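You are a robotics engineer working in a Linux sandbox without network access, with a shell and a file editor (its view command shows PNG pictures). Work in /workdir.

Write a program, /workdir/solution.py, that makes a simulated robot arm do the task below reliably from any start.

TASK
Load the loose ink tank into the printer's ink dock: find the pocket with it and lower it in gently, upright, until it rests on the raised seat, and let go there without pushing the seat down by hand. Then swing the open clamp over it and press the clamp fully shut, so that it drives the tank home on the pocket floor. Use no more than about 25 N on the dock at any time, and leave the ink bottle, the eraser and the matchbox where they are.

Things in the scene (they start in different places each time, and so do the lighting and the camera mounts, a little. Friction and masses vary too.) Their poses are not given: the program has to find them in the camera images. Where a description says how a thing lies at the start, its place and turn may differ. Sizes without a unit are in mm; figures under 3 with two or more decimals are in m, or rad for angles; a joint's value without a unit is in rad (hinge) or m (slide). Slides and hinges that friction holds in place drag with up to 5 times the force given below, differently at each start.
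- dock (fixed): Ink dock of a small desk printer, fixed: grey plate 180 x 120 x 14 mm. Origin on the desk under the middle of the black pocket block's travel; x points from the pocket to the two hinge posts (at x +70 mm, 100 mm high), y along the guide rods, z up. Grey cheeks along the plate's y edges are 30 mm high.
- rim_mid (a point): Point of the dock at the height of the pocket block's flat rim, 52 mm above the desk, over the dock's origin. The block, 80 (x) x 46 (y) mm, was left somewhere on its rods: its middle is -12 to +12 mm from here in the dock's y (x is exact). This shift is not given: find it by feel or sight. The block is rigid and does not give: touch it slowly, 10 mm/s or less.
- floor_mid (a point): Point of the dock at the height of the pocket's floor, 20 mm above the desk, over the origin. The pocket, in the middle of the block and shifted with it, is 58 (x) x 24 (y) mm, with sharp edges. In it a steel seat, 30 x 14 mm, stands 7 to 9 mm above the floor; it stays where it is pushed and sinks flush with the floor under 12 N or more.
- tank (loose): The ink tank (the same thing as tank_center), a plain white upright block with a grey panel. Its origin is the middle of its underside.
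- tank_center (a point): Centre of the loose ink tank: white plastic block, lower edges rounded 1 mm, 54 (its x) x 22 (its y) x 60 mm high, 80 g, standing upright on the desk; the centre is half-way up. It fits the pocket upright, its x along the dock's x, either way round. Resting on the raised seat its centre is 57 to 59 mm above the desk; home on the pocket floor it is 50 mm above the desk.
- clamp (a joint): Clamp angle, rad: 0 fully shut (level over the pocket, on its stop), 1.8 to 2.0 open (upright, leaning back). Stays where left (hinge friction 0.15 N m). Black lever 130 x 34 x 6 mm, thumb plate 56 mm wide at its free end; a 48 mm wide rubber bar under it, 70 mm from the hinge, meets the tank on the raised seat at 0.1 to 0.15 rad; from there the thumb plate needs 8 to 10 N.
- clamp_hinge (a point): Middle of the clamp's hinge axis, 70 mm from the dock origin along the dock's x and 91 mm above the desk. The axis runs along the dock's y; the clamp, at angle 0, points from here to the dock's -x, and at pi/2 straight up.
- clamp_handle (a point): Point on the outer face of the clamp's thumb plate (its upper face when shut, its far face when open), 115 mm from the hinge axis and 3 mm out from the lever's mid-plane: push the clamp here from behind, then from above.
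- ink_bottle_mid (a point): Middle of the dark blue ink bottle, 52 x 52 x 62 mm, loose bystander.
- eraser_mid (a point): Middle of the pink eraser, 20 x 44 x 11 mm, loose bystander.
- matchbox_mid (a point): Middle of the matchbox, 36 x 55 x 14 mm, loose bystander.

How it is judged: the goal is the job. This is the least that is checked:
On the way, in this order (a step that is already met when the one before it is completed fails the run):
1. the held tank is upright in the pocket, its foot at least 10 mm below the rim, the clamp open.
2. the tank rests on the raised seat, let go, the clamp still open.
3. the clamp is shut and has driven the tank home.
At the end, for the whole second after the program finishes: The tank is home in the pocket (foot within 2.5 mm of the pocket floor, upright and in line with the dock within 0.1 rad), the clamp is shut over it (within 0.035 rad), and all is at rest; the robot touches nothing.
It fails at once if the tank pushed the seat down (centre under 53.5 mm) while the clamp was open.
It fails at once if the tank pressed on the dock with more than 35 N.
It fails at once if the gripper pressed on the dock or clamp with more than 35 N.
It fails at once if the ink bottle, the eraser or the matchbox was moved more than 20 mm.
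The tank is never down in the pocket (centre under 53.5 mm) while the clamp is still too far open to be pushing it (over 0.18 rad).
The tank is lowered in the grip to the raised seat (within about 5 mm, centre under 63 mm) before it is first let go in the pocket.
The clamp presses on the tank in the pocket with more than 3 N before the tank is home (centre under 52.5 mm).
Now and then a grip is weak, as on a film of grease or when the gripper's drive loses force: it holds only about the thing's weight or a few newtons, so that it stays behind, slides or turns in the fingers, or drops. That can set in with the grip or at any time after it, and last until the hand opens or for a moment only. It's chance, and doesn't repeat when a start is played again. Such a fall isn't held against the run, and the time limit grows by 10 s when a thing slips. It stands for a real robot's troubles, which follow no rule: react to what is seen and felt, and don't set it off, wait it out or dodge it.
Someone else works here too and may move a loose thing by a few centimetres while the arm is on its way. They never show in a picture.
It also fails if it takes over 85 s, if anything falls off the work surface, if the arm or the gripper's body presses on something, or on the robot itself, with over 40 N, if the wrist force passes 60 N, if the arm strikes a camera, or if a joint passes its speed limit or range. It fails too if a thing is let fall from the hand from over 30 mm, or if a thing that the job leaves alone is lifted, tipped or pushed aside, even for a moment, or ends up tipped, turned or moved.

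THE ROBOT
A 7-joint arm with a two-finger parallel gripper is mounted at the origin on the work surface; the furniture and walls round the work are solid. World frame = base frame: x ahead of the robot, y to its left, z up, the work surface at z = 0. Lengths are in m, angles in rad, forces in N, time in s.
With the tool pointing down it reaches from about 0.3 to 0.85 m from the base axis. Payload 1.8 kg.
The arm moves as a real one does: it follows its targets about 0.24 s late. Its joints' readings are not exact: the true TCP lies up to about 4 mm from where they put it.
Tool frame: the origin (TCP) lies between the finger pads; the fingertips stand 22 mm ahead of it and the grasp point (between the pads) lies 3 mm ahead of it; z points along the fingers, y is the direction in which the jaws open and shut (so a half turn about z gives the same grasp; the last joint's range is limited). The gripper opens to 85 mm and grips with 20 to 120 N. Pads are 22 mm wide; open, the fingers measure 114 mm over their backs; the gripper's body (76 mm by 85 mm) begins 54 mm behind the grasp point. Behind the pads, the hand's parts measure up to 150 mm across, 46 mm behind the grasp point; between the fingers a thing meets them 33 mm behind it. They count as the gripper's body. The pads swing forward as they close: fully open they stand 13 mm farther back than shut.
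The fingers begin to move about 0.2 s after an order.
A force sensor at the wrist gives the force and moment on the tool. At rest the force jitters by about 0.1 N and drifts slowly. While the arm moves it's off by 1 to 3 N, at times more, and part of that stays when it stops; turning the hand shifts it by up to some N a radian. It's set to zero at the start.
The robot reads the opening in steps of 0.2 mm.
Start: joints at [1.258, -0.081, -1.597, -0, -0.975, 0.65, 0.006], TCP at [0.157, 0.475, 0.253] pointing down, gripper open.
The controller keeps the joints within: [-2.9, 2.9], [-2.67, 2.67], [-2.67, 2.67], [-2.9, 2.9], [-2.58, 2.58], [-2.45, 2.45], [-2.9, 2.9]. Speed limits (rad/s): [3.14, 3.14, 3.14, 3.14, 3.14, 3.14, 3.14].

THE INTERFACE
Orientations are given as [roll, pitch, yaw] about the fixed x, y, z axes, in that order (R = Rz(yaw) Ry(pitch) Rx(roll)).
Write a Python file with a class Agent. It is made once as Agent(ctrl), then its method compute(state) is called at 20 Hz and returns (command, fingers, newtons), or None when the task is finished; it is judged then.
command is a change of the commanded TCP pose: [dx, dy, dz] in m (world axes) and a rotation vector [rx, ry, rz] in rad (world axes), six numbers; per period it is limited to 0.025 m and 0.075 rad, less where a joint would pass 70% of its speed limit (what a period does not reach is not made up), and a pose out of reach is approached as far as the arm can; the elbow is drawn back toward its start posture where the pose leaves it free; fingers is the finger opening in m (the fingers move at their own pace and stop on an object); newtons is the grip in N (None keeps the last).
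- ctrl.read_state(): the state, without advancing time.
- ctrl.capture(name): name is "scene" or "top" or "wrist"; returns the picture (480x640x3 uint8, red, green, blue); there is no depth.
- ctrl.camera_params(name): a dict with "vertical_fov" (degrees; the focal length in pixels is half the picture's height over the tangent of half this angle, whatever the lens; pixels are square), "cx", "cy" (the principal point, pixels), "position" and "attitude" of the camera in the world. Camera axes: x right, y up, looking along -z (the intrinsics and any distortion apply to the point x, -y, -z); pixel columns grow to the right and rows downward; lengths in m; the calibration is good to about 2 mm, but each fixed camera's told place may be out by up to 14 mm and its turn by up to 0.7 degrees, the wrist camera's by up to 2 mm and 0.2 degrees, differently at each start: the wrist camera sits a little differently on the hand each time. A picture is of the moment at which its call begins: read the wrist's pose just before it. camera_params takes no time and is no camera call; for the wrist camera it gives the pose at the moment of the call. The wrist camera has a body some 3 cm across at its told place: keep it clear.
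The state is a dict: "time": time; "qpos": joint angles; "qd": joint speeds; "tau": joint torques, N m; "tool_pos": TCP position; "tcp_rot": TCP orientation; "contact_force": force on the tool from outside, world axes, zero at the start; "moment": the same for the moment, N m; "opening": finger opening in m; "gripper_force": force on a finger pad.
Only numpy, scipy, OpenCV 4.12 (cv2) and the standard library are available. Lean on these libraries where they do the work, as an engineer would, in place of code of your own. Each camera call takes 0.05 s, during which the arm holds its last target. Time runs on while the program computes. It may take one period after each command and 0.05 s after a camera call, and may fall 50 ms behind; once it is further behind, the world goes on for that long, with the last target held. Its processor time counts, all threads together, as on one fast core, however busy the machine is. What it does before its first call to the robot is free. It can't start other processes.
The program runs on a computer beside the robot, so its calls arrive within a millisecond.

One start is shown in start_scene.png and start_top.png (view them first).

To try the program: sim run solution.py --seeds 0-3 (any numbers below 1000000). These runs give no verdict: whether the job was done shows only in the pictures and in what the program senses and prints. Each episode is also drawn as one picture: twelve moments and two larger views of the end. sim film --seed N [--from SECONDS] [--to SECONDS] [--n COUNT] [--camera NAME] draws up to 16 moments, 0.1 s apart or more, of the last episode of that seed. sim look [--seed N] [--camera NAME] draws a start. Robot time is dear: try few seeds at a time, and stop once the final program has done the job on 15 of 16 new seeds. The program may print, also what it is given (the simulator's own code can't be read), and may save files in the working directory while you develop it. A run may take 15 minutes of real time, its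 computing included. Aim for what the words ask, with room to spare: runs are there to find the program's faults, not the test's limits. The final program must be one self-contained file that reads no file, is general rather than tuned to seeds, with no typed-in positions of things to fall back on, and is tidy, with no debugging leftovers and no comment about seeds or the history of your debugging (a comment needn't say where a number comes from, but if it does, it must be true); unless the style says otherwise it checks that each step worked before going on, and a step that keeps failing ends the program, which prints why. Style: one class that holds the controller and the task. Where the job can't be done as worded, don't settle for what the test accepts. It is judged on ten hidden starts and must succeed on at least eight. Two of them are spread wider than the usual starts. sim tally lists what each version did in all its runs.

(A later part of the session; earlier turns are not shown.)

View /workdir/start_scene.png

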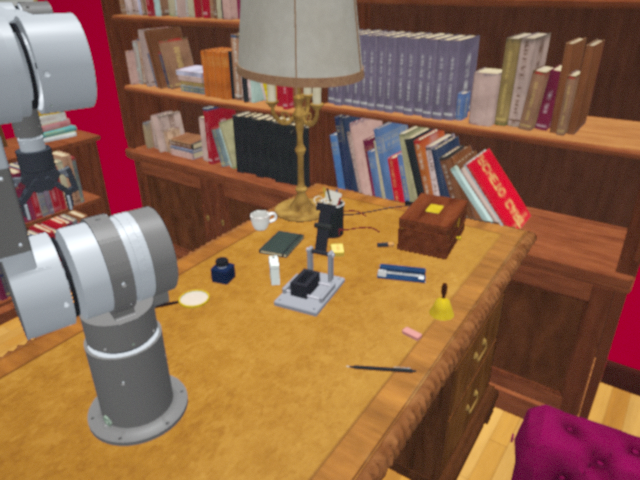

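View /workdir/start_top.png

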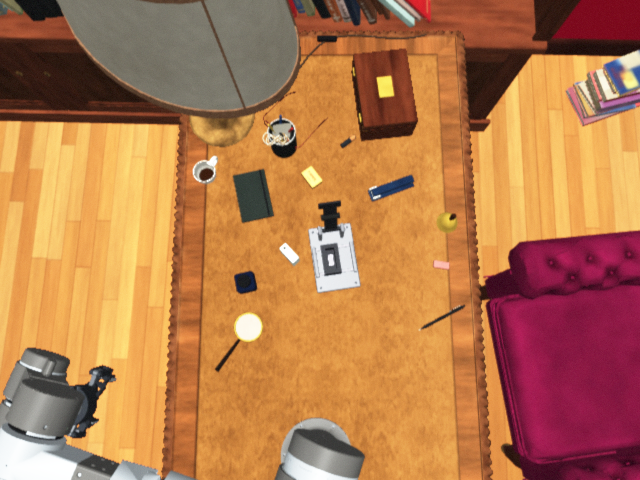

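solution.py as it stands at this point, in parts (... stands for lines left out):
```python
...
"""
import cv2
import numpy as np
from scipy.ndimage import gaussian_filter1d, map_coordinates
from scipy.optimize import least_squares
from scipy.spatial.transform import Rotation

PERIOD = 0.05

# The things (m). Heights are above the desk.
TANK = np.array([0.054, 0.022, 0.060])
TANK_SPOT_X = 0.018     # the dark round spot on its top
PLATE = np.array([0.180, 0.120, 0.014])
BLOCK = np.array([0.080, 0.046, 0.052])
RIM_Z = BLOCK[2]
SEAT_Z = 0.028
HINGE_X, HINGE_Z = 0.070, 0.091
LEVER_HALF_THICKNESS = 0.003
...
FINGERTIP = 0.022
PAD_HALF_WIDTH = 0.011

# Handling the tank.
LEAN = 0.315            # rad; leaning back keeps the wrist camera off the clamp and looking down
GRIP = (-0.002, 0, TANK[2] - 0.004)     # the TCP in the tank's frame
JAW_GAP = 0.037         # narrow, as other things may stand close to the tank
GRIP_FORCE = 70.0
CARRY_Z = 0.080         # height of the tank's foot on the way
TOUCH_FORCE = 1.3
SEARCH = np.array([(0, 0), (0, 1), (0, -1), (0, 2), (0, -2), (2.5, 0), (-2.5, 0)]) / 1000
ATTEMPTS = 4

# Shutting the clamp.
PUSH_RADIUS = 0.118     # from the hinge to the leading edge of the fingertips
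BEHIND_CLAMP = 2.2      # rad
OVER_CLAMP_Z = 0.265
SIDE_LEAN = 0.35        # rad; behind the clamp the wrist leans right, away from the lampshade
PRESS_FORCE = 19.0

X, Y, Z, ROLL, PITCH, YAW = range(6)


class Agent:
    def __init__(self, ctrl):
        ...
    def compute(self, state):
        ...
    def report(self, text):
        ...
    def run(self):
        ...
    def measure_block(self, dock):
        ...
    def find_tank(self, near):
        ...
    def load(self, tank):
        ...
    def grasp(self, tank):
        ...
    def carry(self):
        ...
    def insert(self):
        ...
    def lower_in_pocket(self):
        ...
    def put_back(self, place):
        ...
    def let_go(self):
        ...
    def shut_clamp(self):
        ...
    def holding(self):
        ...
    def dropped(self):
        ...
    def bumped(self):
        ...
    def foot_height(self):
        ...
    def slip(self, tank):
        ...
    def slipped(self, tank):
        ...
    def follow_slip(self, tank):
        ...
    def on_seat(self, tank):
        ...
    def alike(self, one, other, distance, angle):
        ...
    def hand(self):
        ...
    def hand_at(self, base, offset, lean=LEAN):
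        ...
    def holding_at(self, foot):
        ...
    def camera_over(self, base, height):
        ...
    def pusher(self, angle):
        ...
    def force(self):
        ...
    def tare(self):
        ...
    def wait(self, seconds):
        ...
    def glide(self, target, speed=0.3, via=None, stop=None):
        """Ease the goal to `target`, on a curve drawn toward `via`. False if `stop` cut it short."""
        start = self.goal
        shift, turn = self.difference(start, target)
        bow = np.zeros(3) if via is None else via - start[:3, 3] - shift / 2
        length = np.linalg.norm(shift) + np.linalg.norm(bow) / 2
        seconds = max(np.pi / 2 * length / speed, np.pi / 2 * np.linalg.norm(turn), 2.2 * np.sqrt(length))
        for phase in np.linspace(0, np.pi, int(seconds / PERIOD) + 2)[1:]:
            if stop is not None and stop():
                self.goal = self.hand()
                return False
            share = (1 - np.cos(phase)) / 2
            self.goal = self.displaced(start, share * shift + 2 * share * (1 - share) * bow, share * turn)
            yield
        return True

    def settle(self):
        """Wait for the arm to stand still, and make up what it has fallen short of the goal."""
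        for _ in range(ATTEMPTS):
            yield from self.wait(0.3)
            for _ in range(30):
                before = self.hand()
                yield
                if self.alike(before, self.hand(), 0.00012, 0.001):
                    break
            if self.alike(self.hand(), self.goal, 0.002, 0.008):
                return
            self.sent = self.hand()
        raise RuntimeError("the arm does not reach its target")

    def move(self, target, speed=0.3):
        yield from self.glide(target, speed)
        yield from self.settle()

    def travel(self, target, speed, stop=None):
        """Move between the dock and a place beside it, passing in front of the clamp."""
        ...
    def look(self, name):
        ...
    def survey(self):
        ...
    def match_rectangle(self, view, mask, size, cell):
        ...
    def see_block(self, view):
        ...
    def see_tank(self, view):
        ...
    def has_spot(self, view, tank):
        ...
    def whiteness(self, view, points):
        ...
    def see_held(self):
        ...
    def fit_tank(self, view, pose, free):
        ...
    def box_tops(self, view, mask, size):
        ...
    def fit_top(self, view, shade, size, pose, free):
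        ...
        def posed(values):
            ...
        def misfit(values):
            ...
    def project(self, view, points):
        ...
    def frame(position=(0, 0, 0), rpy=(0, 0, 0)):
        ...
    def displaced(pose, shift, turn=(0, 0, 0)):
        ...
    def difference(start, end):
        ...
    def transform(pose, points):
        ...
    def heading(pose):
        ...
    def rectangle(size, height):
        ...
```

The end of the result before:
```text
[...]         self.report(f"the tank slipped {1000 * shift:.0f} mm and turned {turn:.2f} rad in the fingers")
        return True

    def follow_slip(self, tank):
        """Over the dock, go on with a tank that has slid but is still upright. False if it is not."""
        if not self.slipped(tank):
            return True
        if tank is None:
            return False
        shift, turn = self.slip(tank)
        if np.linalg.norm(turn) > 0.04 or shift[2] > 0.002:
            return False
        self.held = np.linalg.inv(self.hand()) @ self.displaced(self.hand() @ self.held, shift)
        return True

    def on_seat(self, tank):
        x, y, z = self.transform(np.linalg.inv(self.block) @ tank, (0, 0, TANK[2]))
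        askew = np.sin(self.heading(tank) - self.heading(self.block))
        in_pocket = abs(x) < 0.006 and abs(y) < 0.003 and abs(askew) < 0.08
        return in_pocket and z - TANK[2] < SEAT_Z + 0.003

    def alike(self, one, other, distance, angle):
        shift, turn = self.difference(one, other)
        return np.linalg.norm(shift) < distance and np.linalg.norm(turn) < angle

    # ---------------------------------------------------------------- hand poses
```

```bash
cd /workdir; sed -i "s/^CARRY_Z = 0.080 .*/CARRY_Z = 0.090         # the tank's foot on the way: clear of the ink bottle even if it slides/" solution.py
sed -i "s/^TOUCH_FORCE = 1.3$/TOUCH_FORCE = 1.3       # N, far below what sinks the seat/; s/^PRESS_FORCE = 19.0$/PRESS_FORCE = 19.0      # N, more than the seat and the hinge need, less than the dock may take/" solution.py
python3 - <<'E'
import pickle,glob,numpy as np
for f in ['d/r2245106.pkl','d/r2244976.pkl','d/r2245164.pkl','d/r2249627.pkl']:
    l=pickle.load(open(f,'rb'))[0]; i=max(range(len(l)),key=lambda i:l[i]['f'][2]); z0=l[i]['tool_pos'][2]
    print([(round(float(x['tool_pos'][2]-z0)*1e3,1),round(float(x['f'][2]),1)) for x in l[i:i+9]])
E
sim run solution.py --seeds 2000-2007
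```

```text
[(0.0, 20.4), (0.0, 20.3), (-0.0, 20.4), (-0.0, 20.3), (0.1, 13.3), (0.4, 0.7), (1.1, -0.5), (3.2, 0.2), (6.2, 0.4)]
[(0.0, 20.6), (0.0, 20.5), (0.1, 15.7), (0.2, 5.2), (0.5, -1.3), (1.2, -2.0), (3.5, -1.7), (7.1, -1.3), (11.3, -1.0)]
[(0.0, 20.1), (0.0, 20.0), (0.0, 20.1), (0.0, 20.0), (0.1, 13.0), (0.2, 1.4), (0.5, -0.8), (1.8, -0.6), (4.6, -0.3)]
[(0.0, 19.5), (-0.0, 19.4), (-0.0, 19.4), (-0.0, 19.3), (0.0, 14.4), (0.2, 4.0), (0.6, -1.0), (2.1, -0.8), (4.9, -0.5)]
seed 2000: ran (11.89 s, 0.09 s of it while the program computed)
  peaks (forces smoothed over 0.04 s; joint_speed as a share of its limit): {'wrist_N': 1.2, 'joint_speed': 0.67}; upsets: ['tank was moved 18 mm at 1.3 s']
  printed:
     10.6 s  giving up: the arm does not reach its target
seed 2001: ran (51.6 s, 0.1 s of it while the program computed)
  peaks (forces smoothed over 0.04 s; joint_speed as a share of its limit): {'wrist_N': 21.14, 'joint_speed': 0.55}
  printed:
     31.1 s  the tank rests on the seat
     48.8 s  pressed with 19 N, the thumb plate +0.4 mm from level
     50.3 s  done
seed 2002: ran (48.95 s, 0.1 s of it while the program computed)
  peaks (forces smoothed over 0.04 s; joint_speed as a share of its limit): {'wrist_N': 20.82, 'joint_speed': 0.29}
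  printed:
     28.2 s  the tank rests on the seat
     46.1 s  pressed with 20 N, the thumb plate -0.3 mm from level
     47.6 s  done
seed 2003: ran (49.6 s, 0.1 s of it while the program computed)
  peaks (forces smoothed over 0.04 s; joint_speed as a share of its limit): {'wrist_N': 21.3, 'joint_speed': 0.61}
  printed:
     29.2 s  the tank rests on the seat
     46.7 s  pressed with 20 N, the thumb plate +2.1 mm from level
     48.3 s  done
seed 2004: ran (56.85 s, 0.1 s of it while the program computed)
  peaks (forces smoothed over 0.04 s; joint_speed as a share of its limit): {'wrist_N': 20.31, 'joint_speed': 0.42}; upsets: ['tank was moved 35 mm at 1.5 s']
  printed:
     12.1 s  no firm grip on the tank
     36.5 s  the tank rests on the seat
     54.0 s  pressed with 20 N, the thumb plate +1.4 mm from level
     55.5 s  done
seed 2005: ran (54.64 s, 0.09 s of it while the program computed)
  peaks (forces smoothed over 0.04 s; joint_speed as a share of its limit): {'wrist_N': 20.96, 'joint_speed': 0.45}; upsets: ['tank was moved 27 mm at 5.6 s']
  printed:
     11.1 s  no firm grip on the tank
     34.0 s  the tank rests on the seat
     51.7 s  pressed with 20 N, the thumb plate +0.0 mm from level
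     53.3 s  done
seed 2006: ran (50.14 s, 0.09 s of it while the program computed)
  peaks (forces smoothed over 0.04 s; joint_speed as a share of its limit): {'wrist_N': 20.42, 'joint_speed': 0.3}; upsets: ['tank was moved 24 mm at 5.9 s']
  printed:
     29.5 s  the tank rests on the seat
     47.3 s  pressed with 20 N, the thumb plate -0.2 mm from level
     48.8 s  done
seed 2007: ran (50.24 s, 0.09 s of it while the program computed)
  peaks (forces smoothed over 0.04 s; joint_speed as a share of its limit): {'wrist_N': 20.55, 'joint_speed': 0.42}; upsets: ['tank was moved 34 mm at 6.0 s']
  printed:
     29.5 s  the tank rests on the seat
     47.4 s  pressed with 19 N, the thumb plate +1.0 mm from level
     48.9 s  done
seed 2000 drawn, picture: /workdir/pics/film_36_2000.png
seed 2001 drawn, picture: /workdir/pics/film_36_2001.png
seed 2002 drawn, picture: /workdir/pics/film_36_2002.png
seed 2003 drawn, picture: /workdir/pics/film_36_2003.png
seed 2004 drawn, picture: /workdir/pics/film_36_2004.png
seed 2005 drawn, picture: /workdir/pics/film_36_2005.png
seed 2006 drawn, picture: /workdir/pics/film_36_2006.png
seed 2007 drawn, picture: /workdir/pics/film_36_2007.png
8 run
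```

View /workdir/pics/film_36_2000.png

```bash
cd /workdir; cat > stop.py <<'E'

_Dev=Agent
class Agent(_Dev):
    def carry(s):
        raise RuntimeError('end of test'); yield
E
cat solution.py devtail.py stop.py > dev.py; sim run dev.py --seeds 2000,2004,2005
```

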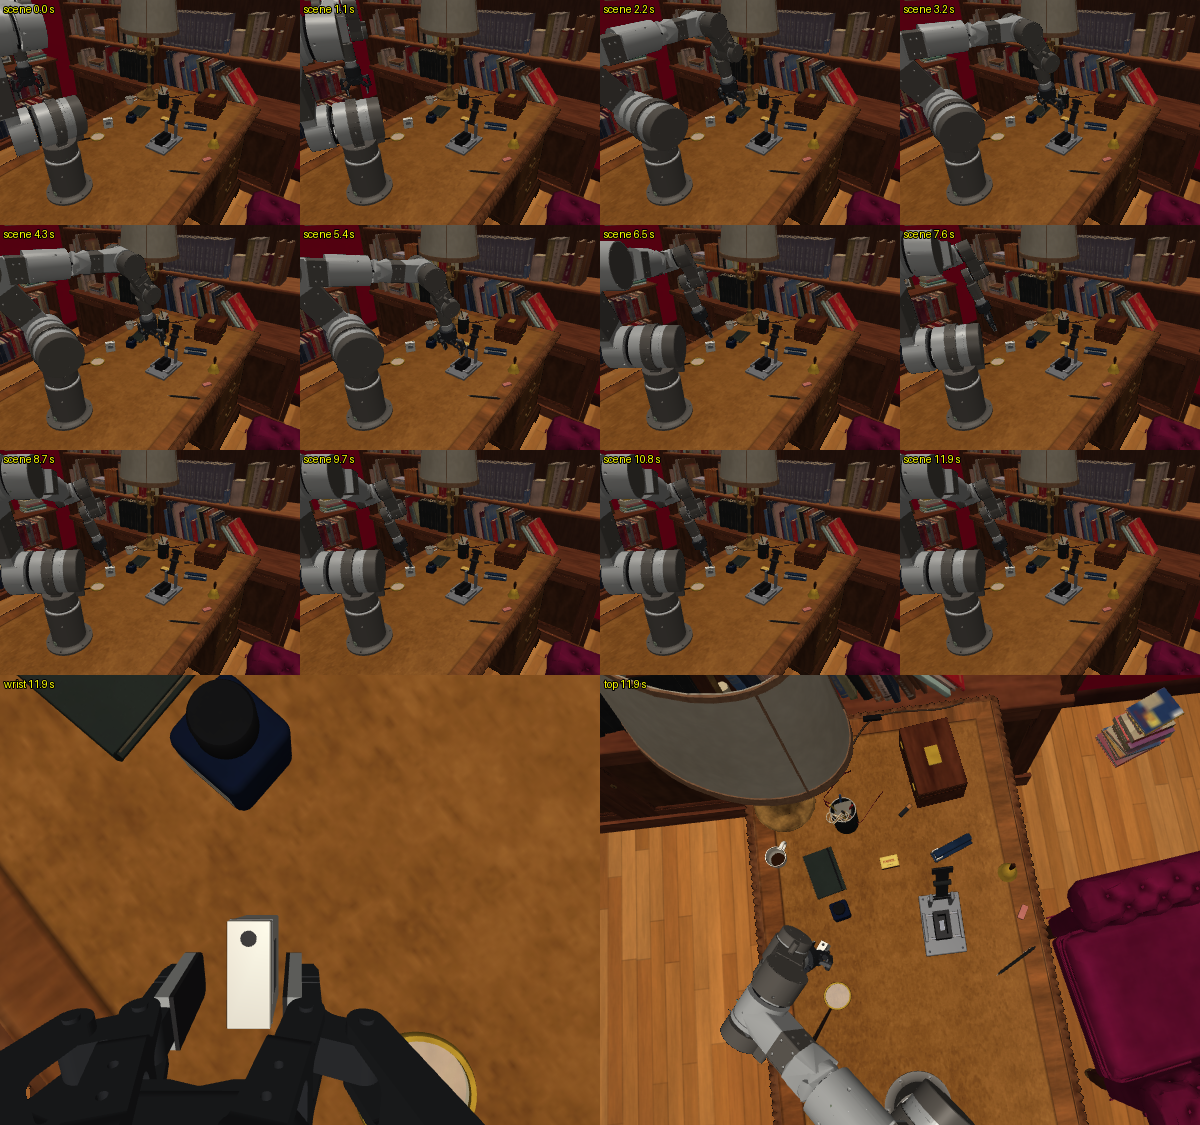

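```text
seed 2000: ran (11.94 s, 0.09 s of it while the program computed)
  peaks (forces smoothed over 0.04 s; joint_speed as a share of its limit): {'wrist_N': 1.2, 'joint_speed': 0.67}; upsets: ['tank was moved 18 mm at 1.3 s']
  printed:
          3.8 block [ 482.9 -134.2   -0.7    0.     0.     0.3] 1.0
          5.2 block [ 482.7 -133.8   -0.8    0.     0.     0.3] 0.99
          7.6 tank [-28.7 352.5  -2.8   0.    0.  -35.7] 1.0
     10.6 s  giving up: the arm does not reach its target
    joint margin [1.64, 2.07, 0.42, 2.57, 1.51, 1.8, 1.33]
    saved /workdir/d/r2292284.pkl
seed 2004: ran (13.49 s, 0.09 s of it while the program computed)
  peaks (forces smoothed over 0.04 s; joint_speed as a share of its limit): {'wrist_N': 5.04, 'joint_speed': 0.42}; upsets: ['tank was moved 35 mm at 1.5 s']
  printed:
          4.2 block [ 531.6 -167.3   -2.5    0.     0.     5.6] 1.0
          5.6 block [ 531.5 -166.9   -2.8    0.     0.     5.8] 1.0
          7.9 tank [-16.  382.5  -2.4   0.    0.    2.8] 1.0
          9.4 tank [-17.1 382.6  -2.4   0.    0.    2.8] 1.0
     12.1 s  giving up: end of test
    joint margin [1.64, 2.15, 0.48, 2.71, 1.52, 1.8, 2.26]
    saved /workdir/d/r2292429.pkl
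seed 2005: ran (12.54 s, 0.09 s of it while the program computed)
  peaks (forces smoothed over 0.04 s; joint_speed as a share of its limit): {'wrist_N': 5.37, 'joint_speed': 0.45}; upsets: ['tank was moved 27 mm at 5.6 s']
  printed:
          3.3 block [433.5 -28.   -1.2   0.    0.   13.7] 1.0
          4.7 block [433.2 -27.4  -1.4   0.    0.   13.7] 1.0
          6.9 tank [ 47.3 273.2  -0.8   0.    0.    3.7] 1.0
          8.5 tank [ 46.4 273.4  -0.6   0.    0.    4.1] 1.0
     11.1 s  giving up: end of test
    joint margin [1.64, 1.89, 0.31, 2.73, 1.46, 1.8, 2.3]
    saved /workdir/d/r2292349.pkl
seed 2000 drawn, picture: /workdir/pics/film_39_2000.png
seed 2004 drawn, picture: /workdir/pics/film_39_2004.png
seed 2005 drawn, picture: /workdir/pics/film_39_2005.png
3 run
```

```bash
cd /workdir; python3 - <<'E'
import pickle,numpy as np
from scipy.spatial.transform import Rotation as R
np.set_printoptions(precision=2,suppress=True,linewidth=200)
l=pickle.load(open('d/r2292284.pkl','rb'))[0]
for s in l:
    if s['time']>7.2:
        r=(R.from_matrix(s['goal'][:3,:3])*R.from_euler('xyz',s['tcp_rot']).inv()).as_rotvec()
        print(f"{s['time']:.2f}",(s['goal'][:3,3]-s['tool_pos'])*1e3,r*1e3,s['qpos'],s['qd'])
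E
```

```text
7.24 [-0.14  4.69  1.65] [-0.71 -1.6  -4.74] [ 0.88 -0.1  -1.86 -0.32 -0.88  0.49  1.56] [ 0.03  0.02  0.04 -0.01 -0.    0.02  0.04]
7.29 [-0.29  3.96  1.17] [-0.99 -0.83 -4.13] [ 0.88 -0.1  -1.86 -0.32 -0.88  0.49  1.56] [ 0.02  0.02  0.03 -0.01 -0.    0.01  0.03]
7.34 [-0.43  3.37  0.83] [-1.28 -0.21 -3.83] [ 0.88 -0.1  -1.86 -0.32 -0.88  0.49  1.57] [ 0.01  0.01  0.02 -0.   -0.    0.    0.02]
7.39 [-0.57  2.9   0.58] [-1.57  0.34 -3.72] [ 0.88 -0.1  -1.86 -0.32 -0.88  0.49  1.57] [ 0.01  0.01  0.02 -0.01  0.   -0.    0.01]
7.44 [-0.7   2.51  0.4 ] [-1.76  0.76 -3.71] [ 0.88 -0.1  -1.86 -0.32 -0.88  0.49  1.57] [ 0.01  0.01  0.01 -0.    0.    0.    0.01]
7.49 [-0.8   2.21  0.26] [-1.89  1.07 -3.77] [ 0.88 -0.1  -1.86 -0.32 -0.88  0.49  1.57] [ 0.01  0.01  0.01 -0.    0.    0.    0.01]
7.54 [-0.88  1.97  0.15] [-2.01  1.31 -3.83] [ 0.88 -0.1  -1.86 -0.32 -0.88  0.49  1.57] [ 0.01  0.01  0.01 -0.   -0.   -0.    0.  ]
7.59 [-0.96  1.77  0.06] [-2.08  1.49 -3.9 ] [ 0.88 -0.1  -1.86 -0.32 -0.88  0.49  1.57] [ 0.    0.01  0.01 -0.    0.   -0.    0.  ]
7.64 [-0.56  1.1  -0.57] [-1.96  1.5  -3.8 ] [ 0.88 -0.1  -1.86 -0.32 -0.88  0.49  1.57] [ 0.    0.01  0.01 -0.   -0.02 -0.    0.  ]
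7.74 [ 1.1   0.04 -2.19] [ 0.02  0.2  -2.79] [ 0.88 -0.1  -1.86 -0.32 -0.88  0.49  1.57] [ 0.    0.    0.    0.   -0.02  0.    0.  ]
7.79 [ 3.17 -2.6  -4.86] [ 0.65 -0.24 -2.13] [ 0.88 -0.1  -1.86 -0.32 -0.88  0.49  1.57] [ 0.    0.01  0.   -0.   -0.01  0.    0.  ]
7.84 [ 5.8  -6.31 -8.46] [ 1.02 -0.4  -1.42] [ 0.88 -0.1  -1.86 -0.32 -0.89  0.49  1.57] [ 0.    0.   -0.   -0.   -0.01 -0.03 -0.  ]
7.89 [  8.64 -11.47 -12.84] [-0.21  0.56 -1.3 ] [ 0.88 -0.1  -1.86 -0.32 -0.89  0.49  1.57] [-0.    0.01 -0.    0.    0.   -0.06 -0.02]
7.94 [ 11.35 -17.59 -17.99] [-2.57  1.96 -3.25] [ 0.88 -0.1  -1.86 -0.32 -0.89  0.48  1.56] [-0.05  0.    0.    0.    0.   -0.08 -0.07]
7.99 [ 13.15 -22.93 -23.55] [-4.95  4.16 -3.46] [ 0.88 -0.1  -1.86 -0.32 -0.88  0.48  1.56] [-0.12 -0.   -0.03 -0.02  0.01 -0.12 -0.09]
8.04 [ 15.03 -26.43 -27.86] [-4.93  5.22 -2.78] [ 0.87 -0.1  -1.86 -0.32 -0.88  0.47  1.56] [-0.16  0.01 -0.11 -0.02 -0.   -0.13 -0.12]
8.09 [ 17.69 -28.   -29.88] [-2.08  2.95 -1.24] [ 0.86 -0.1  -1.87 -0.32 -0.88  0.47  1.55] [-0.21  0.02 -0.18 -0.    0.04 -0.14 -0.15]
8.14 [ 19.68 -28.96 -30.53] [0.06 0.76 0.01] [ 0.85 -0.1  -1.88 -0.32 -0.88  0.46  1.54] [-0.24  0.03 -0.2  -0.01  0.09 -0.18 -0.17]
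8.19 [ 20.51 -29.65 -30.72] [0.63 0.05 0.57] [ 0.84 -0.09 -1.89 -0.32 -0.88  0.45  1.53] [-0.27  0.04 -0.19 -0.01  0.1  -0.2  -0.19]
8.24 [ 20.39 -29.54 -30.41] [0.71 0.07 0.99] [ 0.82 -0.09 -1.9  -0.32 -0.87  0.44  1.52] [-0.29  0.05 -0.19 -0.02  0.11 -0.21 -0.21]
8.29 [ 19.64 -28.38 -29.29] [0.89 0.01 1.4 ] [ 0.81 -0.09 -1.91 -0.33 -0.87  0.43  1.51] [-0.3   0.06 -0.19 -0.02  0.11 -0.21 -0.22]
8.34 [ 18.34 -26.2  -27.25] [ 1.18 -0.25  1.69] [ 0.79 -0.09 -1.91 -0.33 -0.86  0.42  1.5 ] [-0.3   0.07 -0.18 -0.02  0.11 -0.21 -0.22]
8.39 [ 16.48 -23.09 -24.35] [ 1.44 -0.54  1.79] [ 0.78 -0.08 -1.92 -0.33 -0.85  0.41  1.49] [-0.3   0.07 -0.17 -0.02  0.11 -0.2  -0.21]
8.44 [ 14.07 -19.18 -20.67] [ 1.65 -0.79  1.66] [ 0.76 -0.08 -1.93 -0.33 -0.85  0.4   1.48] [-0.28  0.08 -0.15 -0.02  0.11 -0.19 -0.2 ]
8.49 [ 11.2  -14.59 -16.34] [ 1.74 -0.95  1.29] [ 0.75 -0.07 -1.94 -0.33 -0.84  0.39  1.47] [-0.25  0.07 -0.13 -0.01  0.1  -0.17 -0.18]
8.54 [  8.35 -10.04 -12.06] [ 1.8  -1.09  0.85] [ 0.74 -0.07 -1.94 -0.33 -0.84  0.38  1.46] [-0.21  0.07 -0.11 -0.01  0.09 -0.15 -0.16]
8.59 [ 6.01 -6.29 -8.53] [ 1.81 -1.16  0.4 ] [ 0.73 -0.07 -1.95 -0.33 -0.83  0.37  1.45] [-0.17  0.06 -0.08 -0.01  0.07 -0.12 -0.12]
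8.64 [ 4.19 -3.45 -5.85] [ 1.71 -1.14 -0.08] [ 0.72 -0.07 -1.95 -0.33 -0.83  0.37  1.45] [-0.13  0.04 -0.06 -0.    0.05 -0.09 -0.1 ]
8.69 [ 2.8  -1.54 -4.02] [ 1.35 -0.84 -0.72] [ 0.71 -0.06 -1.96 -0.33 -0.83  0.36  1.44] [-0.09  0.03 -0.04 -0.    0.04 -0.07 -0.07]
8.74 [ 1.71 -0.37 -2.86] [ 0.78 -0.29 -1.43] [ 0.71 -0.06 -1.96 -0.33 -0.83  0.36  1.44] [-0.06  0.02 -0.03 -0.    0.03 -0.05 -0.05]
8.79 [ 0.9   0.34 -2.14] [ 0.24  0.29 -2.11] [ 0.71 -0.06 -1.96 -0.33 -0.83  0.36  1.44] [-0.04  0.01 -0.02 -0.    0.02 -0.04 -0.03]
8.84 [ 0.35  0.81 -1.67] [-0.15  0.71 -2.66] [ 0.71 -0.06 -1.96 -0.33 -0.83  0.36  1.44] [-0.03  0.01 -0.01 -0.    0.01 -0.03 -0.03]
8.89 [ 0.04  1.15 -1.28] [-0.31  0.85 -3.06] [ 0.71 -0.06 -1.96 -0.33 -0.83  0.36  1.44] [-0.02  0.01 -0.01  0.    0.01 -0.02 -0.02]
8.94 [-0.13  1.42 -0.98] [-0.35  0.89 -3.34] [ 0.71 -0.06 -1.96 -0.33 -0.83  0.36  1.44] [-0.01  0.01 -0.01 -0.    0.   -0.01 -0.01]
8.99 [-0.23  1.62 -0.74] [-0.35  0.86 -3.51] [ 0.7  -0.06 -1.96 -0.33 -0.83  0.35  1.44] [-0.01  0.   -0.    0.    0.   -0.01 -0.01]
9.04 [-0.3   1.79 -0.55] [-0.3   0.82 -3.61] [ 0.7  -0.06 -1.96 -0.33 -0.83  0.35  1.44] [-0.01  0.   -0.   -0.   -0.   -0.01 -0.01]
9.09 [-0.35  1.9  -0.4 ] [-0.28  0.78 -3.67] [ 0.7  -0.06 -1.96 -0.33 -0.83  0.35  1.44] [-0.01  0.   -0.   -0.    0.   -0.01 -0.  ]
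9.14 [-0.41  1.98 -0.3 ] [-0.3  0.8 -3.7] [ 0.7  -0.06 -1.96 -0.33 -0.83  0.35  1.44] [-0.01  0.01 -0.    0.   -0.   -0.01 -0.  ]
9.19 [-0.46  2.04 -0.22] [-0.33  0.83 -3.7 ] [ 0.7  -0.06 -1.96 -0.33 -0.83  0.35  1.44] [-0.  0. -0.  0. -0. -0. -0.]
9.24 [-0.51  2.07 -0.15] [-0.38  0.85 -3.67] [ 0.7  -0.06 -1.96 -0.33 -0.83  0.35  1.43] [-0.  0.  0.  0. -0. -0. -0.]
9.29 [-0.52  2.08 -0.07] [-0.22  0.76 -3.71] [ 0.7  -0.06 -1.96 -0.33 -0.83  0.35  1.43] [ 0.    0.01  0.    0.    0.   -0.    0.  ]
9.34 [-0.44  2.1   0.31] [ 0.14  0.3  -3.8 ] [ 0.7  -0.06 -1.96 -0.33 -0.83  0.35  1.44] [-0.    0.02  0.   -0.    0.    0.    0.01]
9.39 [-0.1   2.45  0.98] [ 0.78 -0.65 -2.08] [ 0.7  -0.06 -1.96 -0.33 -0.83  0.35  1.44] [ 0.    0.02 -0.01 -0.   -0.    0.    0.03]
9.44 [0.13 2.62 1.53] [ 1.14 -1.29 -0.83] [ 0.7  -0.06 -1.96 -0.33 -0.83  0.35  1.44] [ 0.    0.02 -0.    0.   -0.   -0.    0.02]
9.49 [0.14 2.62 1.76] [ 1.13 -1.37  0.1 ] [ 0.7  -0.06 -1.96 -0.33 -0.83  0.35  1.44] [-0.    0.01  0.   -0.   -0.   -0.    0.02]
9.54 [0.17 2.67 1.93] [ 1.15 -1.45  0.86] [ 0.7  -0.06 -1.96 -0.33 -0.83  0.35  1.44] [ 0.    0.01  0.    0.   -0.   -0.    0.01]
9.59 [0.3  2.75 2.14] [ 1.31 -1.74  1.46] [ 0.7  -0.06 -1.96 -0.33 -0.83  0.35  1.44] [ 0.    0.01 -0.   -0.   -0.    0.    0.01]
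9.64 [0.33 2.79 2.24] [ 1.33 -1.81  1.89] [ 0.7  -0.06 -1.96 -0.33 -0.83  0.35  1.44] [-0.    0.    0.   -0.    0.   -0.    0.01]
9.69 [0.35 2.69 2.25] [ 1.32 -1.75  1.97] [ 0.7  -0.06 -1.96 -0.33 -0.83  0.35  1.44] [ 0.01  0.   -0.    0.   -0.   -0.    0.01]
9.74 [0.51 2.3  2.19] [ 1.29 -1.83  1.67] [ 0.7  -0.05 -1.96 -0.33 -0.83  0.35  1.44] [ 0.02  0.01  0.02  0.   -0.    0.01  0.01]
9.79 [0.18 1.2  1.55] [ 0.23 -0.69  0.76] [ 0.71 -0.05 -1.96 -0.33 -0.83  0.35  1.44] [ 0.03  0.    0.04 -0.    0.   -0.    0.01]
9.84 [-0.4  -0.18  0.43] [-1.18  1.01 -0.28] [ 0.71 -0.05 -1.96 -0.33 -0.83  0.35  1.44] [ 0.03 -0.    0.04 -0.    0.    0.01  0.01]
9.89 [-0.78 -1.18 -0.51] [-1.98  2.07 -0.93] [ 0.71 -0.05 -1.95 -0.33 -0.83  0.35  1.44] [0.02 0.   0.03 0.   0.   0.01 0.  ]
9.94 [-0.91 -1.84 -1.03] [-2.34  2.51 -1.4 ] [ 0.71 -0.05 -1.95 -0.33 -0.83  0.35  1.44] [ 0.02  0.    0.02  0.   -0.    0.01  0.  ]
9.99 [-0.9  -2.23 -1.33] [-2.41  2.65 -1.72] [ 0.71 -0.05 -1.95 -0.33 -0.83  0.36  1.44] [ 0.01  0.    0.01  0.   -0.    0.01  0.  ]
10.04 [-0.93 -2.53 -1.57] [-2.54  2.84 -1.96] [ 0.71 -0.05 -1.95 -0.33 -0.83  0.36  1.44] [ 0.01  0.    0.01  0.   -0.01  0.    0.  ]
10.09 [-0.75 -2.51 -1.73] [-2.13  2.51 -1.88] [ 0.71 -0.05 -1.95 -0.33 -0.83  0.36  1.44] [ 0.    0.    0.01 -0.   -0.01  0.01  0.  ]
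10.14 [-0.59 -2.45 -1.79] [-1.74  2.16 -1.8 ] [ 0.71 -0.05 -1.95 -0.33 -0.83  0.36  1.44] [ 0.    0.    0.    0.   -0.01  0.    0.  ]
10.19 [-0.5  -2.42 -1.84] [-1.53  1.99 -1.75] [ 0.71 -0.05 -1.95 -0.33 -0.83  0.36  1.44] [ 0.    0.    0.    0.   -0.01 -0.   -0.  ]
10.24 [-0.48 -2.44 -1.93] [-1.45  1.95 -1.73] [ 0.71 -0.05 -1.95 -0.33 -0.83  0.36  1.44] [ 0.    0.    0.   -0.   -0.01  0.    0.  ]
10.29 [-0.48 -2.41 -1.87] [-1.32  1.86 -1.71] [ 0.71 -0.05 -1.95 -0.33 -0.83  0.36  1.44] [-0.  0. -0. -0. -0. -0.  0.]
10.34 [-0.21 -2.14 -1.62] [-0.68  1.13 -1.49] [ 0.71 -0.05 -1.95 -0.33 -0.83  0.36  1.44] [ 0.    0.   -0.    0.   -0.01 -0.    0.  ]
10.39 [-0.06 -2.   -1.51] [-0.33  0.76 -1.41] [ 0.71 -0.05 -1.95 -0.33 -0.83  0.36  1.44] [-0.  0.  0.  0. -0. -0.  0.]
10.44 [-0.11 -2.   -1.57] [-0.33  0.83 -1.36] [ 0.71 -0.05 -1.95 -0.33 -0.83  0.36  1.44] [ 0. -0.  0. -0.  0. -0. -0.]
10.49 [-0.09 -2.   -1.59] [-0.31  0.82 -1.38] [ 0.71 -0.05 -1.95 -0.33 -0.83  0.36  1.44] [ 0.  0. -0.  0. -0. -0.  0.]
10.54 [ 0.02 -1.89 -1.52] [-0.07  0.55 -1.28] [ 0.71 -0.05 -1.95 -0.33 -0.83  0.36  1.44] [ 0.  0.  0.  0. -0.  0.  0.]
10.59 [ 0.09 -1.79 -1.5 ] [ 0.12  0.38 -1.2 ] [ 0.71 -0.05 -1.95 -0.33 -0.83  0.36  1.44] [ 0.  0.  0. -0. -0.  0.  0.]
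```

```bash
cd /workdir; python3 - <<'E'
s=open('solution.py').read()
a=s.index("    def settle(self):"); b=s.index("    def move(self")
s=s[:a]+'''    def come_to_rest(self, at_least):
        yield from self.wait(at_least)
        for _ in range(30):
            before = self.hand()
            yield
            if self.alike(before, self.hand(), 0.00012, 0.001):
                return

    def settle(self):
        """Wait for the arm to stand still, and make up what it has fallen short of the goal."""
        yield from self.come_to_rest(0.3)
        if not self.alike(self.hand(), self.goal, 0.002, 0.008):
            self.sent = self.hand()
            yield from self.come_to_rest(0.8)       # joint friction delays small corrections
            if not self.alike(self.hand(), self.goal, 0.006, 0.03):
                raise RuntimeError("the arm does not reach its target")

'''+s[b:]
old='''        seconds = max(np.pi / 2 * length / speed, np.pi / 2 * np.linalg.norm(turn), 2.2 * np.sqrt(length))
'''
assert old in s
s=s.replace(old,'''        sweep = np.linalg.norm(turn) + length / 0.4     # about the most that one joint has to turn
        seconds = max(np.pi / 2 * length / speed, np.pi / 2 * sweep / JOINT_SPEED, 2.2 * np.sqrt(length))
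''')
s=s.replace("PERIOD = 0.05\n","PERIOD = 0.05\nJOINT_SPEED = 1.5       # rad/s, well under where the controller cuts commands short\n")
open('solution.py','w').write(s)
E
sim run solution.py --seeds 2000,3000-3007 | grep -v drawn
```

```text
seed 2000: ran (51.69 s, 0.09 s of it while the program computed)
  peaks (forces smoothed over 0.04 s; joint_speed as a share of its limit): {'wrist_N': 20.94, 'joint_speed': 0.61}; upsets: ['tank was moved 18 mm at 1.5 s']
  printed:
     30.9 s  the tank rests on the seat
     48.8 s  pressed with 20 N, the thumb plate -0.6 mm from level
     50.4 s  done
seed 3000: ran (50.05 s, 0.1 s of it while the program computed)
  peaks (forces smoothed over 0.04 s; joint_speed as a share of its limit): {'wrist_N': 20.17, 'joint_speed': 0.47}; upsets: ['tank was moved 17 mm at 2.0 s']
  printed:
     29.9 s  the tank rests on the seat
     47.2 s  pressed with 19 N, the thumb plate +1.3 mm from level
     48.8 s  done
seed 3001: ran (50.8 s, 0.1 s of it while the program computed)
  peaks (forces smoothed over 0.04 s; joint_speed as a share of its limit): {'wrist_N': 20.5, 'joint_speed': 0.64}
  printed:
     30.1 s  the tank rests on the seat
     48.0 s  pressed with 20 N, the thumb plate -0.8 mm from level
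     49.5 s  done
seed 3002: ran (52.44 s, 0.09 s of it while the program computed)
  peaks (forces smoothed over 0.04 s; joint_speed as a share of its limit): {'wrist_N': 20.02, 'joint_speed': 0.48}
  printed:
     31.0 s  the tank rests on the seat
     49.6 s  pressed with 19 N, the thumb plate -0.4 mm from level
     51.1 s  done
seed 3003: ran (66.59 s, 0.09 s of it while the program computed)
  peaks (forces smoothed over 0.04 s; joint_speed as a share of its limit): {'wrist_N': 21.57, 'joint_speed': 0.55}
  printed:
     13.4 s  the tank slipped 3 mm and turned 0.01 rad in the fingers
     22.5 s  the tank slipped 3 mm and turned 0.01 rad in the fingers
     45.8 s  the tank rests on the seat
     63.7 s  pressed with 20 N, the thumb plate +0.2 mm from level
     65.3 s  done
seed 3004: ran (48.29 s, 0.09 s of it while the program computed)
  peaks (forces smoothed over 0.04 s; joint_speed as a share of its limit): {'wrist_N': 20.35, 'joint_speed': 0.32}
  printed:
     27.7 s  the tank rests on the seat
     45.4 s  pressed with 19 N, the thumb plate -0.3 mm from level
     47.0 s  done
seed 3005: ran (51.73 s, 0.08 s of it while the program computed)
  peaks (forces smoothed over 0.04 s; joint_speed as a share of its limit): {'wrist_N': 21.66, 'joint_speed': 0.58}; upsets: ['tank was moved 35 mm at 7.4 s']
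  printed:
     30.8 s  the tank rests on the seat
     48.9 s  pressed with 19 N, the thumb plate -1.0 mm from level
     50.4 s  done
seed 3006: ran (52.7 s, 0.1 s of it while the program computed)
  peaks (forces smoothed over 0.04 s; joint_speed as a share of its limit): {'wrist_N': 21.17, 'joint_speed': 0.4}; upsets: ['tank was moved 27 mm at 7.9 s']
  printed:
     32.0 s  the tank rests on the seat
     49.9 s  pressed with 20 N, the thumb plate -0.2 mm from level
     51.4 s  done
seed 3007: ran (52.24 s, 0.09 s of it while the program computed)
  peaks (forces smoothed over 0.04 s; joint_speed as a share of its limit): {'wrist_N': 20.39, 'joint_speed': 0.52}; upsets: ['tank was moved 22 mm at 7.3 s']
  printed:
     30.9 s  the tank rests on the seat
     49.4 s  pressed with 19 N, the thumb plate -0.6 mm from level
     50.9 s  done
9 run
```

```bash
cd /workdir; cat > stop.py <<'E'

_Dev=Agent
class Agent(_Dev):
    def insert(s):
        raise RuntimeError('end of test'); yield
E
cat solution.py devtail.py stop.py > dev.py; sim run dev.py --seeds 3003; python3 - <<'E'
import pickle,glob,os,numpy as np
np.set_printoptions(precision=2,suppress=True,linewidth=200)
f=max(glob.glob('d/r*.pkl'),key=os.path.getmtime); l=pickle.load(open(f,'rb'))[0]
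for x in sorted(l,key=lambda x:-abs(x['qd']).max())[:4]: print(x['time'],x['qd'],x['tool_pos'])
print([(round(x['time'],2),round(x['gripper_force']),round(x['opening']*1e3,1)) for x in l if 11.5<x['time']<14][::2])
E
sim film --seed 3003 --from 10 --to 14 --n 8 --camera wrist; cp $(ls -t pics/part* | head -1) m2.png
```

View /workdir/m2.png

```text
seed 3003: ran (27.98 s, 0.08 s of it while the program computed)
  peaks (forces smoothed over 0.04 s; joint_speed as a share of its limit): {'wrist_N': 2.65, 'joint_speed': 0.55}
  printed:
          4.6 block [547.2  10.3  -1.7   0.    0.    6.5] 1.0
          6.0 block [547.2  10.6  -1.8   0.    0.    6.6] 1.0
          8.3 tank [-88.1 169.4  -1.8   0.    0.  -53.7] 1.0
          9.7 tank [-88.8 170.   -1.7   0.    0.  -53.4] 1.0
     12.3 s  no firm grip on the tank
          14.7 tank [-89.8 169.5  -0.7   0.    0.  -53.8] 1.0
          16.1 tank [-89.9 169.7  -1.5   0.    0.  -53.8] 1.0
          20.7 held [-0.  -0.  -0.1 -0.   0.3  0. ] 0.74 68
          22.4 held [-0.  -0.  -0.   0.   0.3  0. ] 0.74 68
          25.1 held [ 0.  -0.  -0.  -0.   0.3 -0. ] 0.72 68
          26.6 held [-0.   0.   0.   0.   0.6  0. ] 0.73 68
     26.6 s  giving up: end of test
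    joint margin [1.64, 2.31, 0.55, 2.55, 1.6, 1.8, 1.23]
    saved /workdir/d/r2308541.pkl
seed 3003 drawn, picture: /workdir/pics/film_49_3003.png
1 run
6.9333 [ 0.76  0.14  0.16 -0.43 -0.03  0.24  1.73] [0.47 0.1  0.14]
6.9833 [ 0.75  0.2   0.19 -0.4  -0.03  0.28  1.73] [0.46 0.11 0.14]
6.8833 [ 0.76  0.09  0.1  -0.45 -0.04  0.21  1.71] [0.47 0.09 0.14]
7.0333 [ 0.73  0.24  0.22 -0.37 -0.03  0.31  1.7 ] [0.46 0.12 0.14]
[(11.53, 0, 37.0), (11.63, 0, 37.0), (11.73, 0, 37.0), (11.83, 0, 37.0), (11.93, 0, 23.7), (12.03, 69, 21.1), (12.13, 69, 21.1), (12.23, 17, 21.7), (12.38, 10, 21.9), (12.48, 10, 21.9), (12.58, 0, 27.7), (12.68, 0, 37.0), (12.78, 0, 37.0), (12.88, 0, 37.0), (12.98, 0, 37.0), (13.08, 0, 37.0), (13.18, 0, 37.0), (13.28, 0, 37.0), (13.38, 0, 37.0), (13.48, 0, 37.0), (13.58, 0, 37.0), (13.68, 0, 37.0), (13.78, 0, 37.0), (13.88, 0, 37.0), (13.98, 0, 37.0)]
picture: /workdir/pics/part_4_3003.png
```

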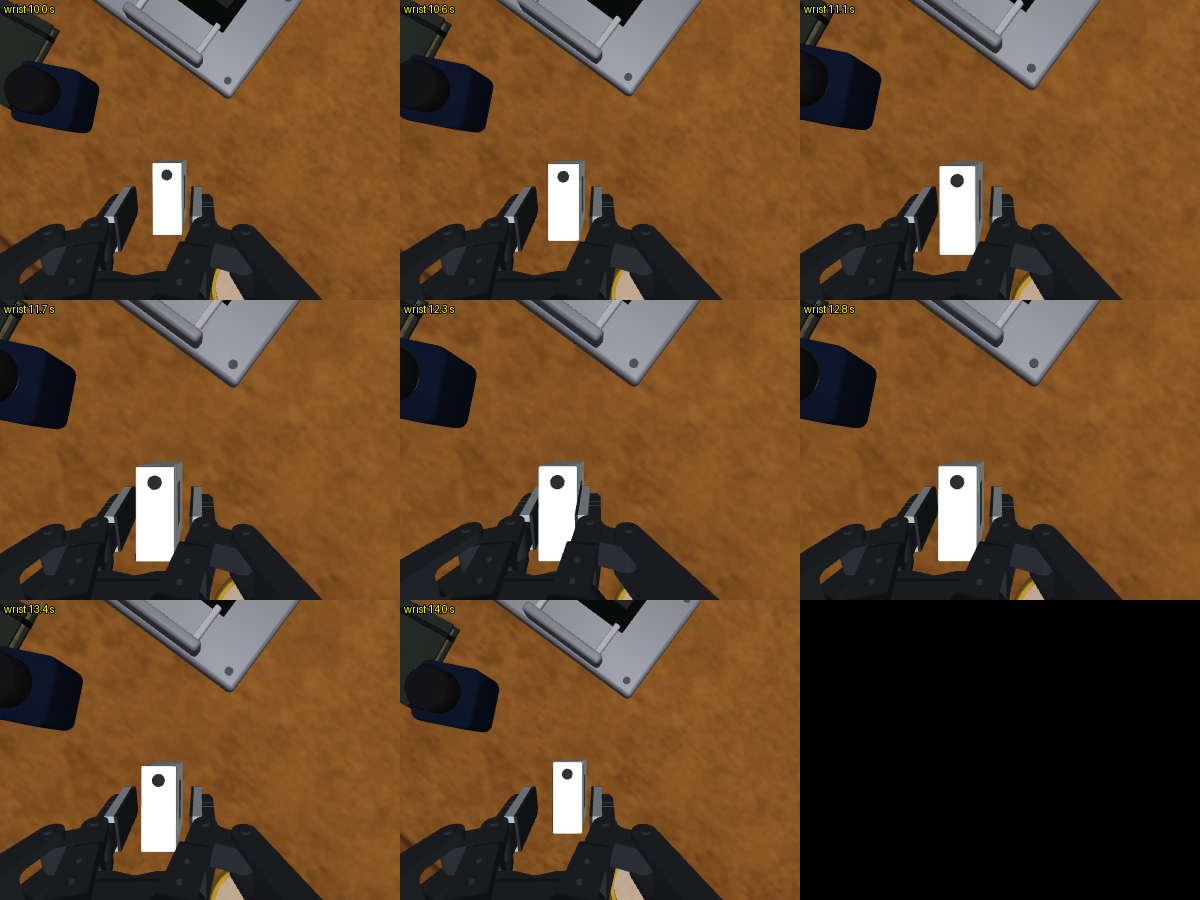

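```bash
cd /workdir; sim run solution.py --seeds 3008-3015 | grep -v drawn; python3 - <<'E'
import cv2,glob,numpy as np,os
I=[]
for s in range(3000,3016):
    fs=sorted(glob.glob(f'pics/film_*_{s}.png'),key=os.path.getmtime)
    im=cv2.imread(fs[0]); I.append(cv2.putText(cv2.convertScaleAbs(im[675:1035,100:440],alpha=1.7),str(s),(5,350),0,.7,(255,255,0),2))
cv2.imwrite('m.png',np.vstack([np.hstack(I[k:k+4]) for k in range(0,16,4)]))
E
sim tally | tail -30
```

View /workdir/m.png

```text
seed 3008: ran (48.85 s, 0.1 s of it while the program computed)
  peaks (forces smoothed over 0.04 s; joint_speed as a share of its limit): {'wrist_N': 20.72, 'joint_speed': 0.57}; upsets: ['tank was moved 26 mm at 2.2 s']
  printed:
     28.1 s  the tank rests on the seat
     46.0 s  pressed with 19 N, the thumb plate -0.5 mm from level
     47.5 s  done
seed 3009: ran (48.76 s, 0.11 s of it while the program computed)
  peaks (forces smoothed over 0.04 s; joint_speed as a share of its limit): {'wrist_N': 21.17, 'joint_speed': 0.5}; upsets: ['tank was moved 21 mm at 2.4 s']
  printed:
     28.4 s  the tank rests on the seat
     45.9 s  pressed with 19 N, the thumb plate +1.0 mm from level
     47.5 s  done
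seed 3010: ran (51.34 s, 0.09 s of it while the program computed)
  peaks (forces smoothed over 0.04 s; joint_speed as a share of its limit): {'wrist_N': 19.59, 'joint_speed': 0.43}; upsets: ['tank was moved 18 mm at 2.5 s']
  printed:
     30.5 s  the tank rests on the seat
     48.5 s  pressed with 19 N, the thumb plate -0.5 mm from level
     50.0 s  done
seed 3011: ran (50.15 s, 0.1 s of it while the program computed)
  peaks (forces smoothed over 0.04 s; joint_speed as a share of its limit): {'wrist_N': 19.99, 'joint_speed': 0.23}; upsets: ['tank was moved 27 mm at 1.9 s']
  printed:
     29.3 s  the tank rests on the seat
     47.3 s  pressed with 20 N, the thumb plate -0.8 mm from level
     48.9 s  done
seed 3012: ran (50.75 s, 0.1 s of it while the program computed)
  peaks (forces smoothed over 0.04 s; joint_speed as a share of its limit): {'wrist_N': 20.03, 'joint_speed': 0.35}
  printed:
     30.0 s  the tank rests on the seat
     47.9 s  pressed with 19 N, the thumb plate -0.9 mm from level
     49.5 s  done
seed 3013: ran (65.04 s, 0.09 s of it while the program computed)
  peaks (forces smoothed over 0.04 s; joint_speed as a share of its limit): {'wrist_N': 21.84, 'joint_speed': 0.31}
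  printed:
     12.9 s  no firm grip on the tank
     19.2 s  no firm grip on the tank
     44.0 s  the tank rests on the seat
     62.2 s  pressed with 20 N, the thumb plate +1.4 mm from level
     63.7 s  done
seed 3014: ran (52.84 s, 0.09 s of it while the program computed)
  peaks (forces smoothed over 0.04 s; joint_speed as a share of its limit): {'wrist_N': 20.8, 'joint_speed': 0.69}; upsets: ['tank was moved 22 mm at 7.1 s']
  printed:
     32.0 s  the tank rests on the seat
     50.0 s  pressed with 19 N, the thumb plate -0.7 mm from level
     51.5 s  done
seed 3015: ran (61.49 s, 0.09 s of it while the program computed)
  peaks (forces smoothed over 0.04 s; joint_speed as a share of its limit): {'wrist_N': 20.03, 'joint_speed': 0.42}; upsets: ['tank was moved 17 mm at 1.5 s']
  printed:
     15.2 s  the tank slipped 3 mm and turned 0.01 rad in the fingers
     30.7 s  the tank slipped 7 mm and turned 0.03 rad in the fingers
     40.9 s  the tank rests on the seat
     58.6 s  pressed with 20 N, the thumb plate -0.8 mm from level
     60.2 s  done
8 run
versions 1-4: 7 runs
version 5, dev.py: 6 runs, on seeds 13-14,21,23,27,44; peak wrist force 22 N, highest fall 0 mm, largest shift of a thing to be left alone 0 mm
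version 6, dev.py: 2 runs, on seeds 3,44; peak wrist force 6 N, highest fall 57 mm, largest shift of a thing to be left alone 0 mm
version 7, dev2.py: 1 runs, on seeds 5; peak wrist force 9 N, highest fall 0 mm, largest shift of a thing to be left alone 0 mm
version 8, dev.py: 8 runs, on seeds 100-107; peak wrist force 22 N, highest fall 0 mm, largest shift of a thing to be left alone 0 mm
version 9, dev.py: 1 runs, on seeds 6; peak wrist force 3 N, highest fall 48 mm, largest shift of a thing to be left alone 0 mm
version 10, dev2.py: 1 runs, on seeds 7; peak wrist force 20 N, highest fall 13 mm, largest shift of a thing to be left alone 0 mm
version 11, dev.py: 1 runs, on seeds 6; peak wrist force 12 N, highest fall 8 mm, largest shift of a thing to be left alone 0 mm
version 12, dev2.py: 1 runs, on seeds 8; peak wrist force 10 N, highest fall 5 mm, largest shift of a thing to be left alone 0 mm
version 13, solution.py: 8 runs, on seeds 2000-2007; peak wrist force 21 N, highest fall 0 mm, largest shift of a thing to be left alone 0 mm
version 14, dev.py: 3 runs, on seeds 2000,2004-2005; peak wrist force 5 N, highest fall 0 mm, largest shift of a thing to be left alone 0 mm
version 15, solution.py as it stands: 17 runs, on seeds 2000,3000-3015; peak wrist force 22 N, highest fall 0 mm, largest shift of a thing to be left alone 0 mm
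version 16, dev.py: 1 runs, on seeds 3003; peak wrist force 3 N, highest fall 0 mm, largest shift of a thing to be left alone 0 mm
```

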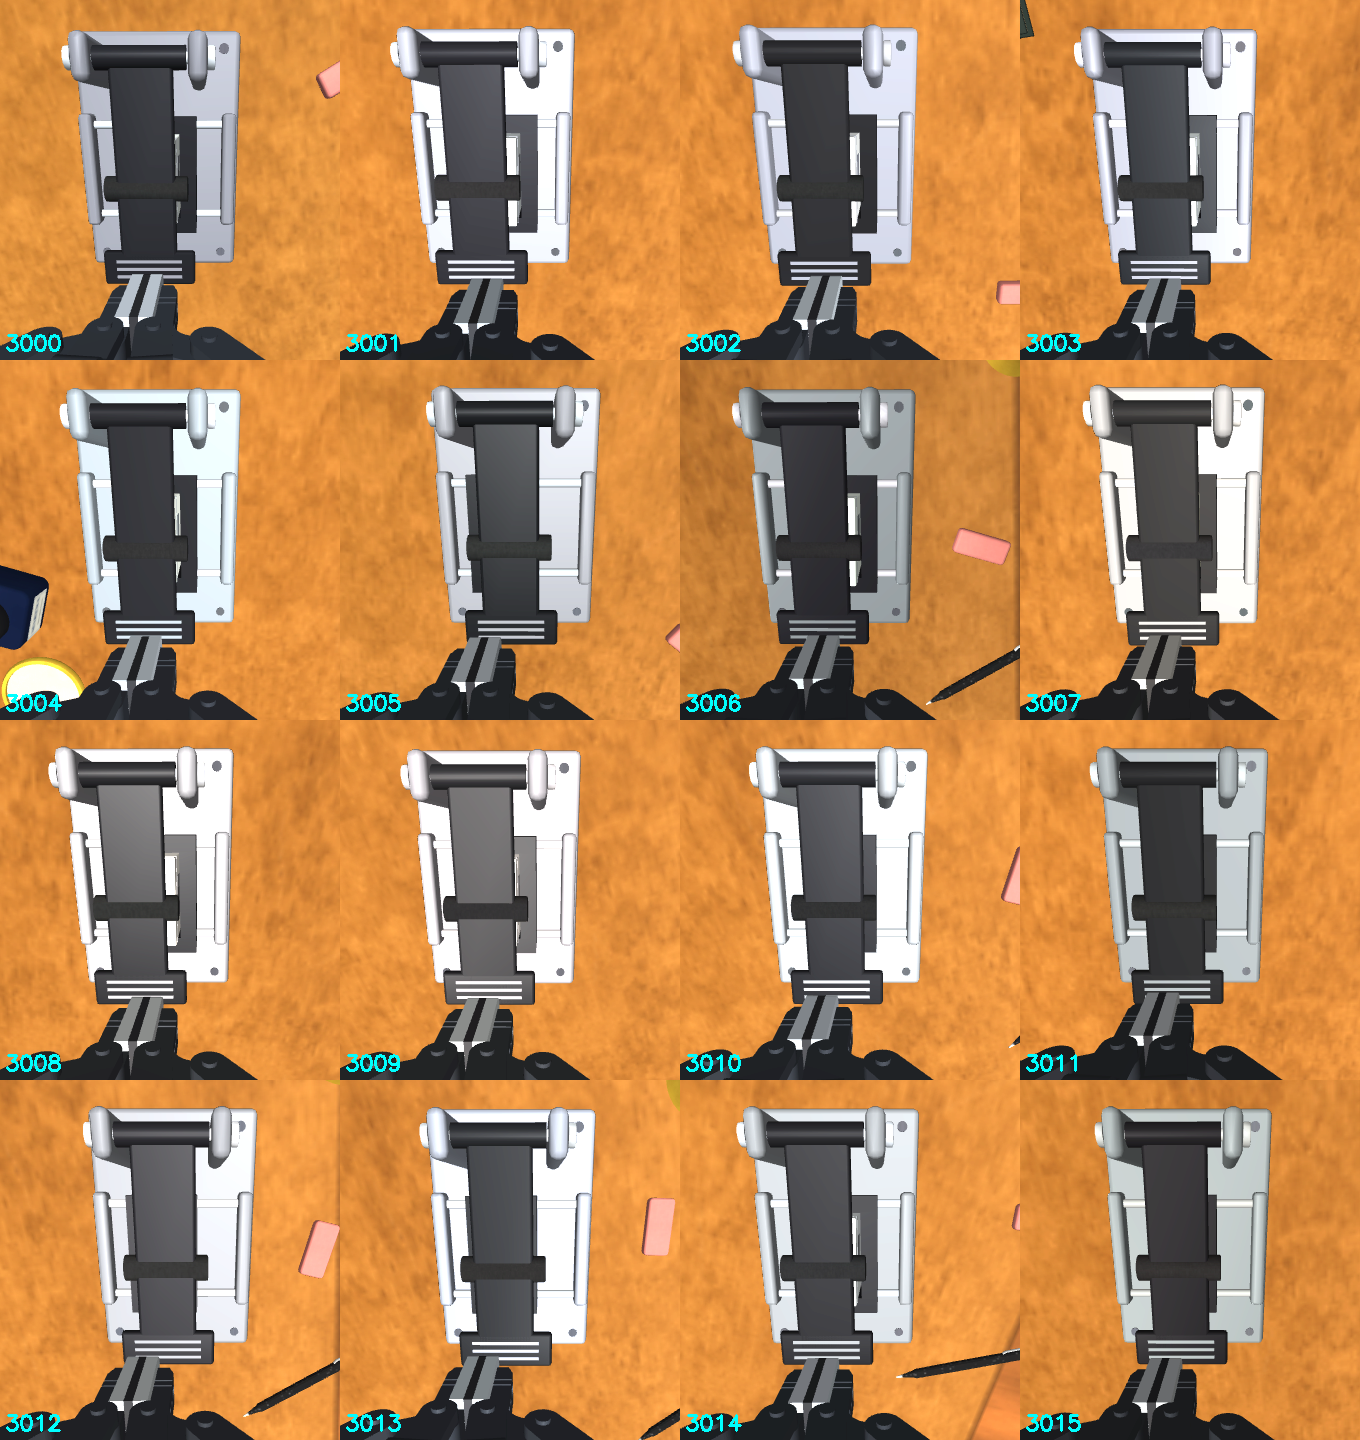

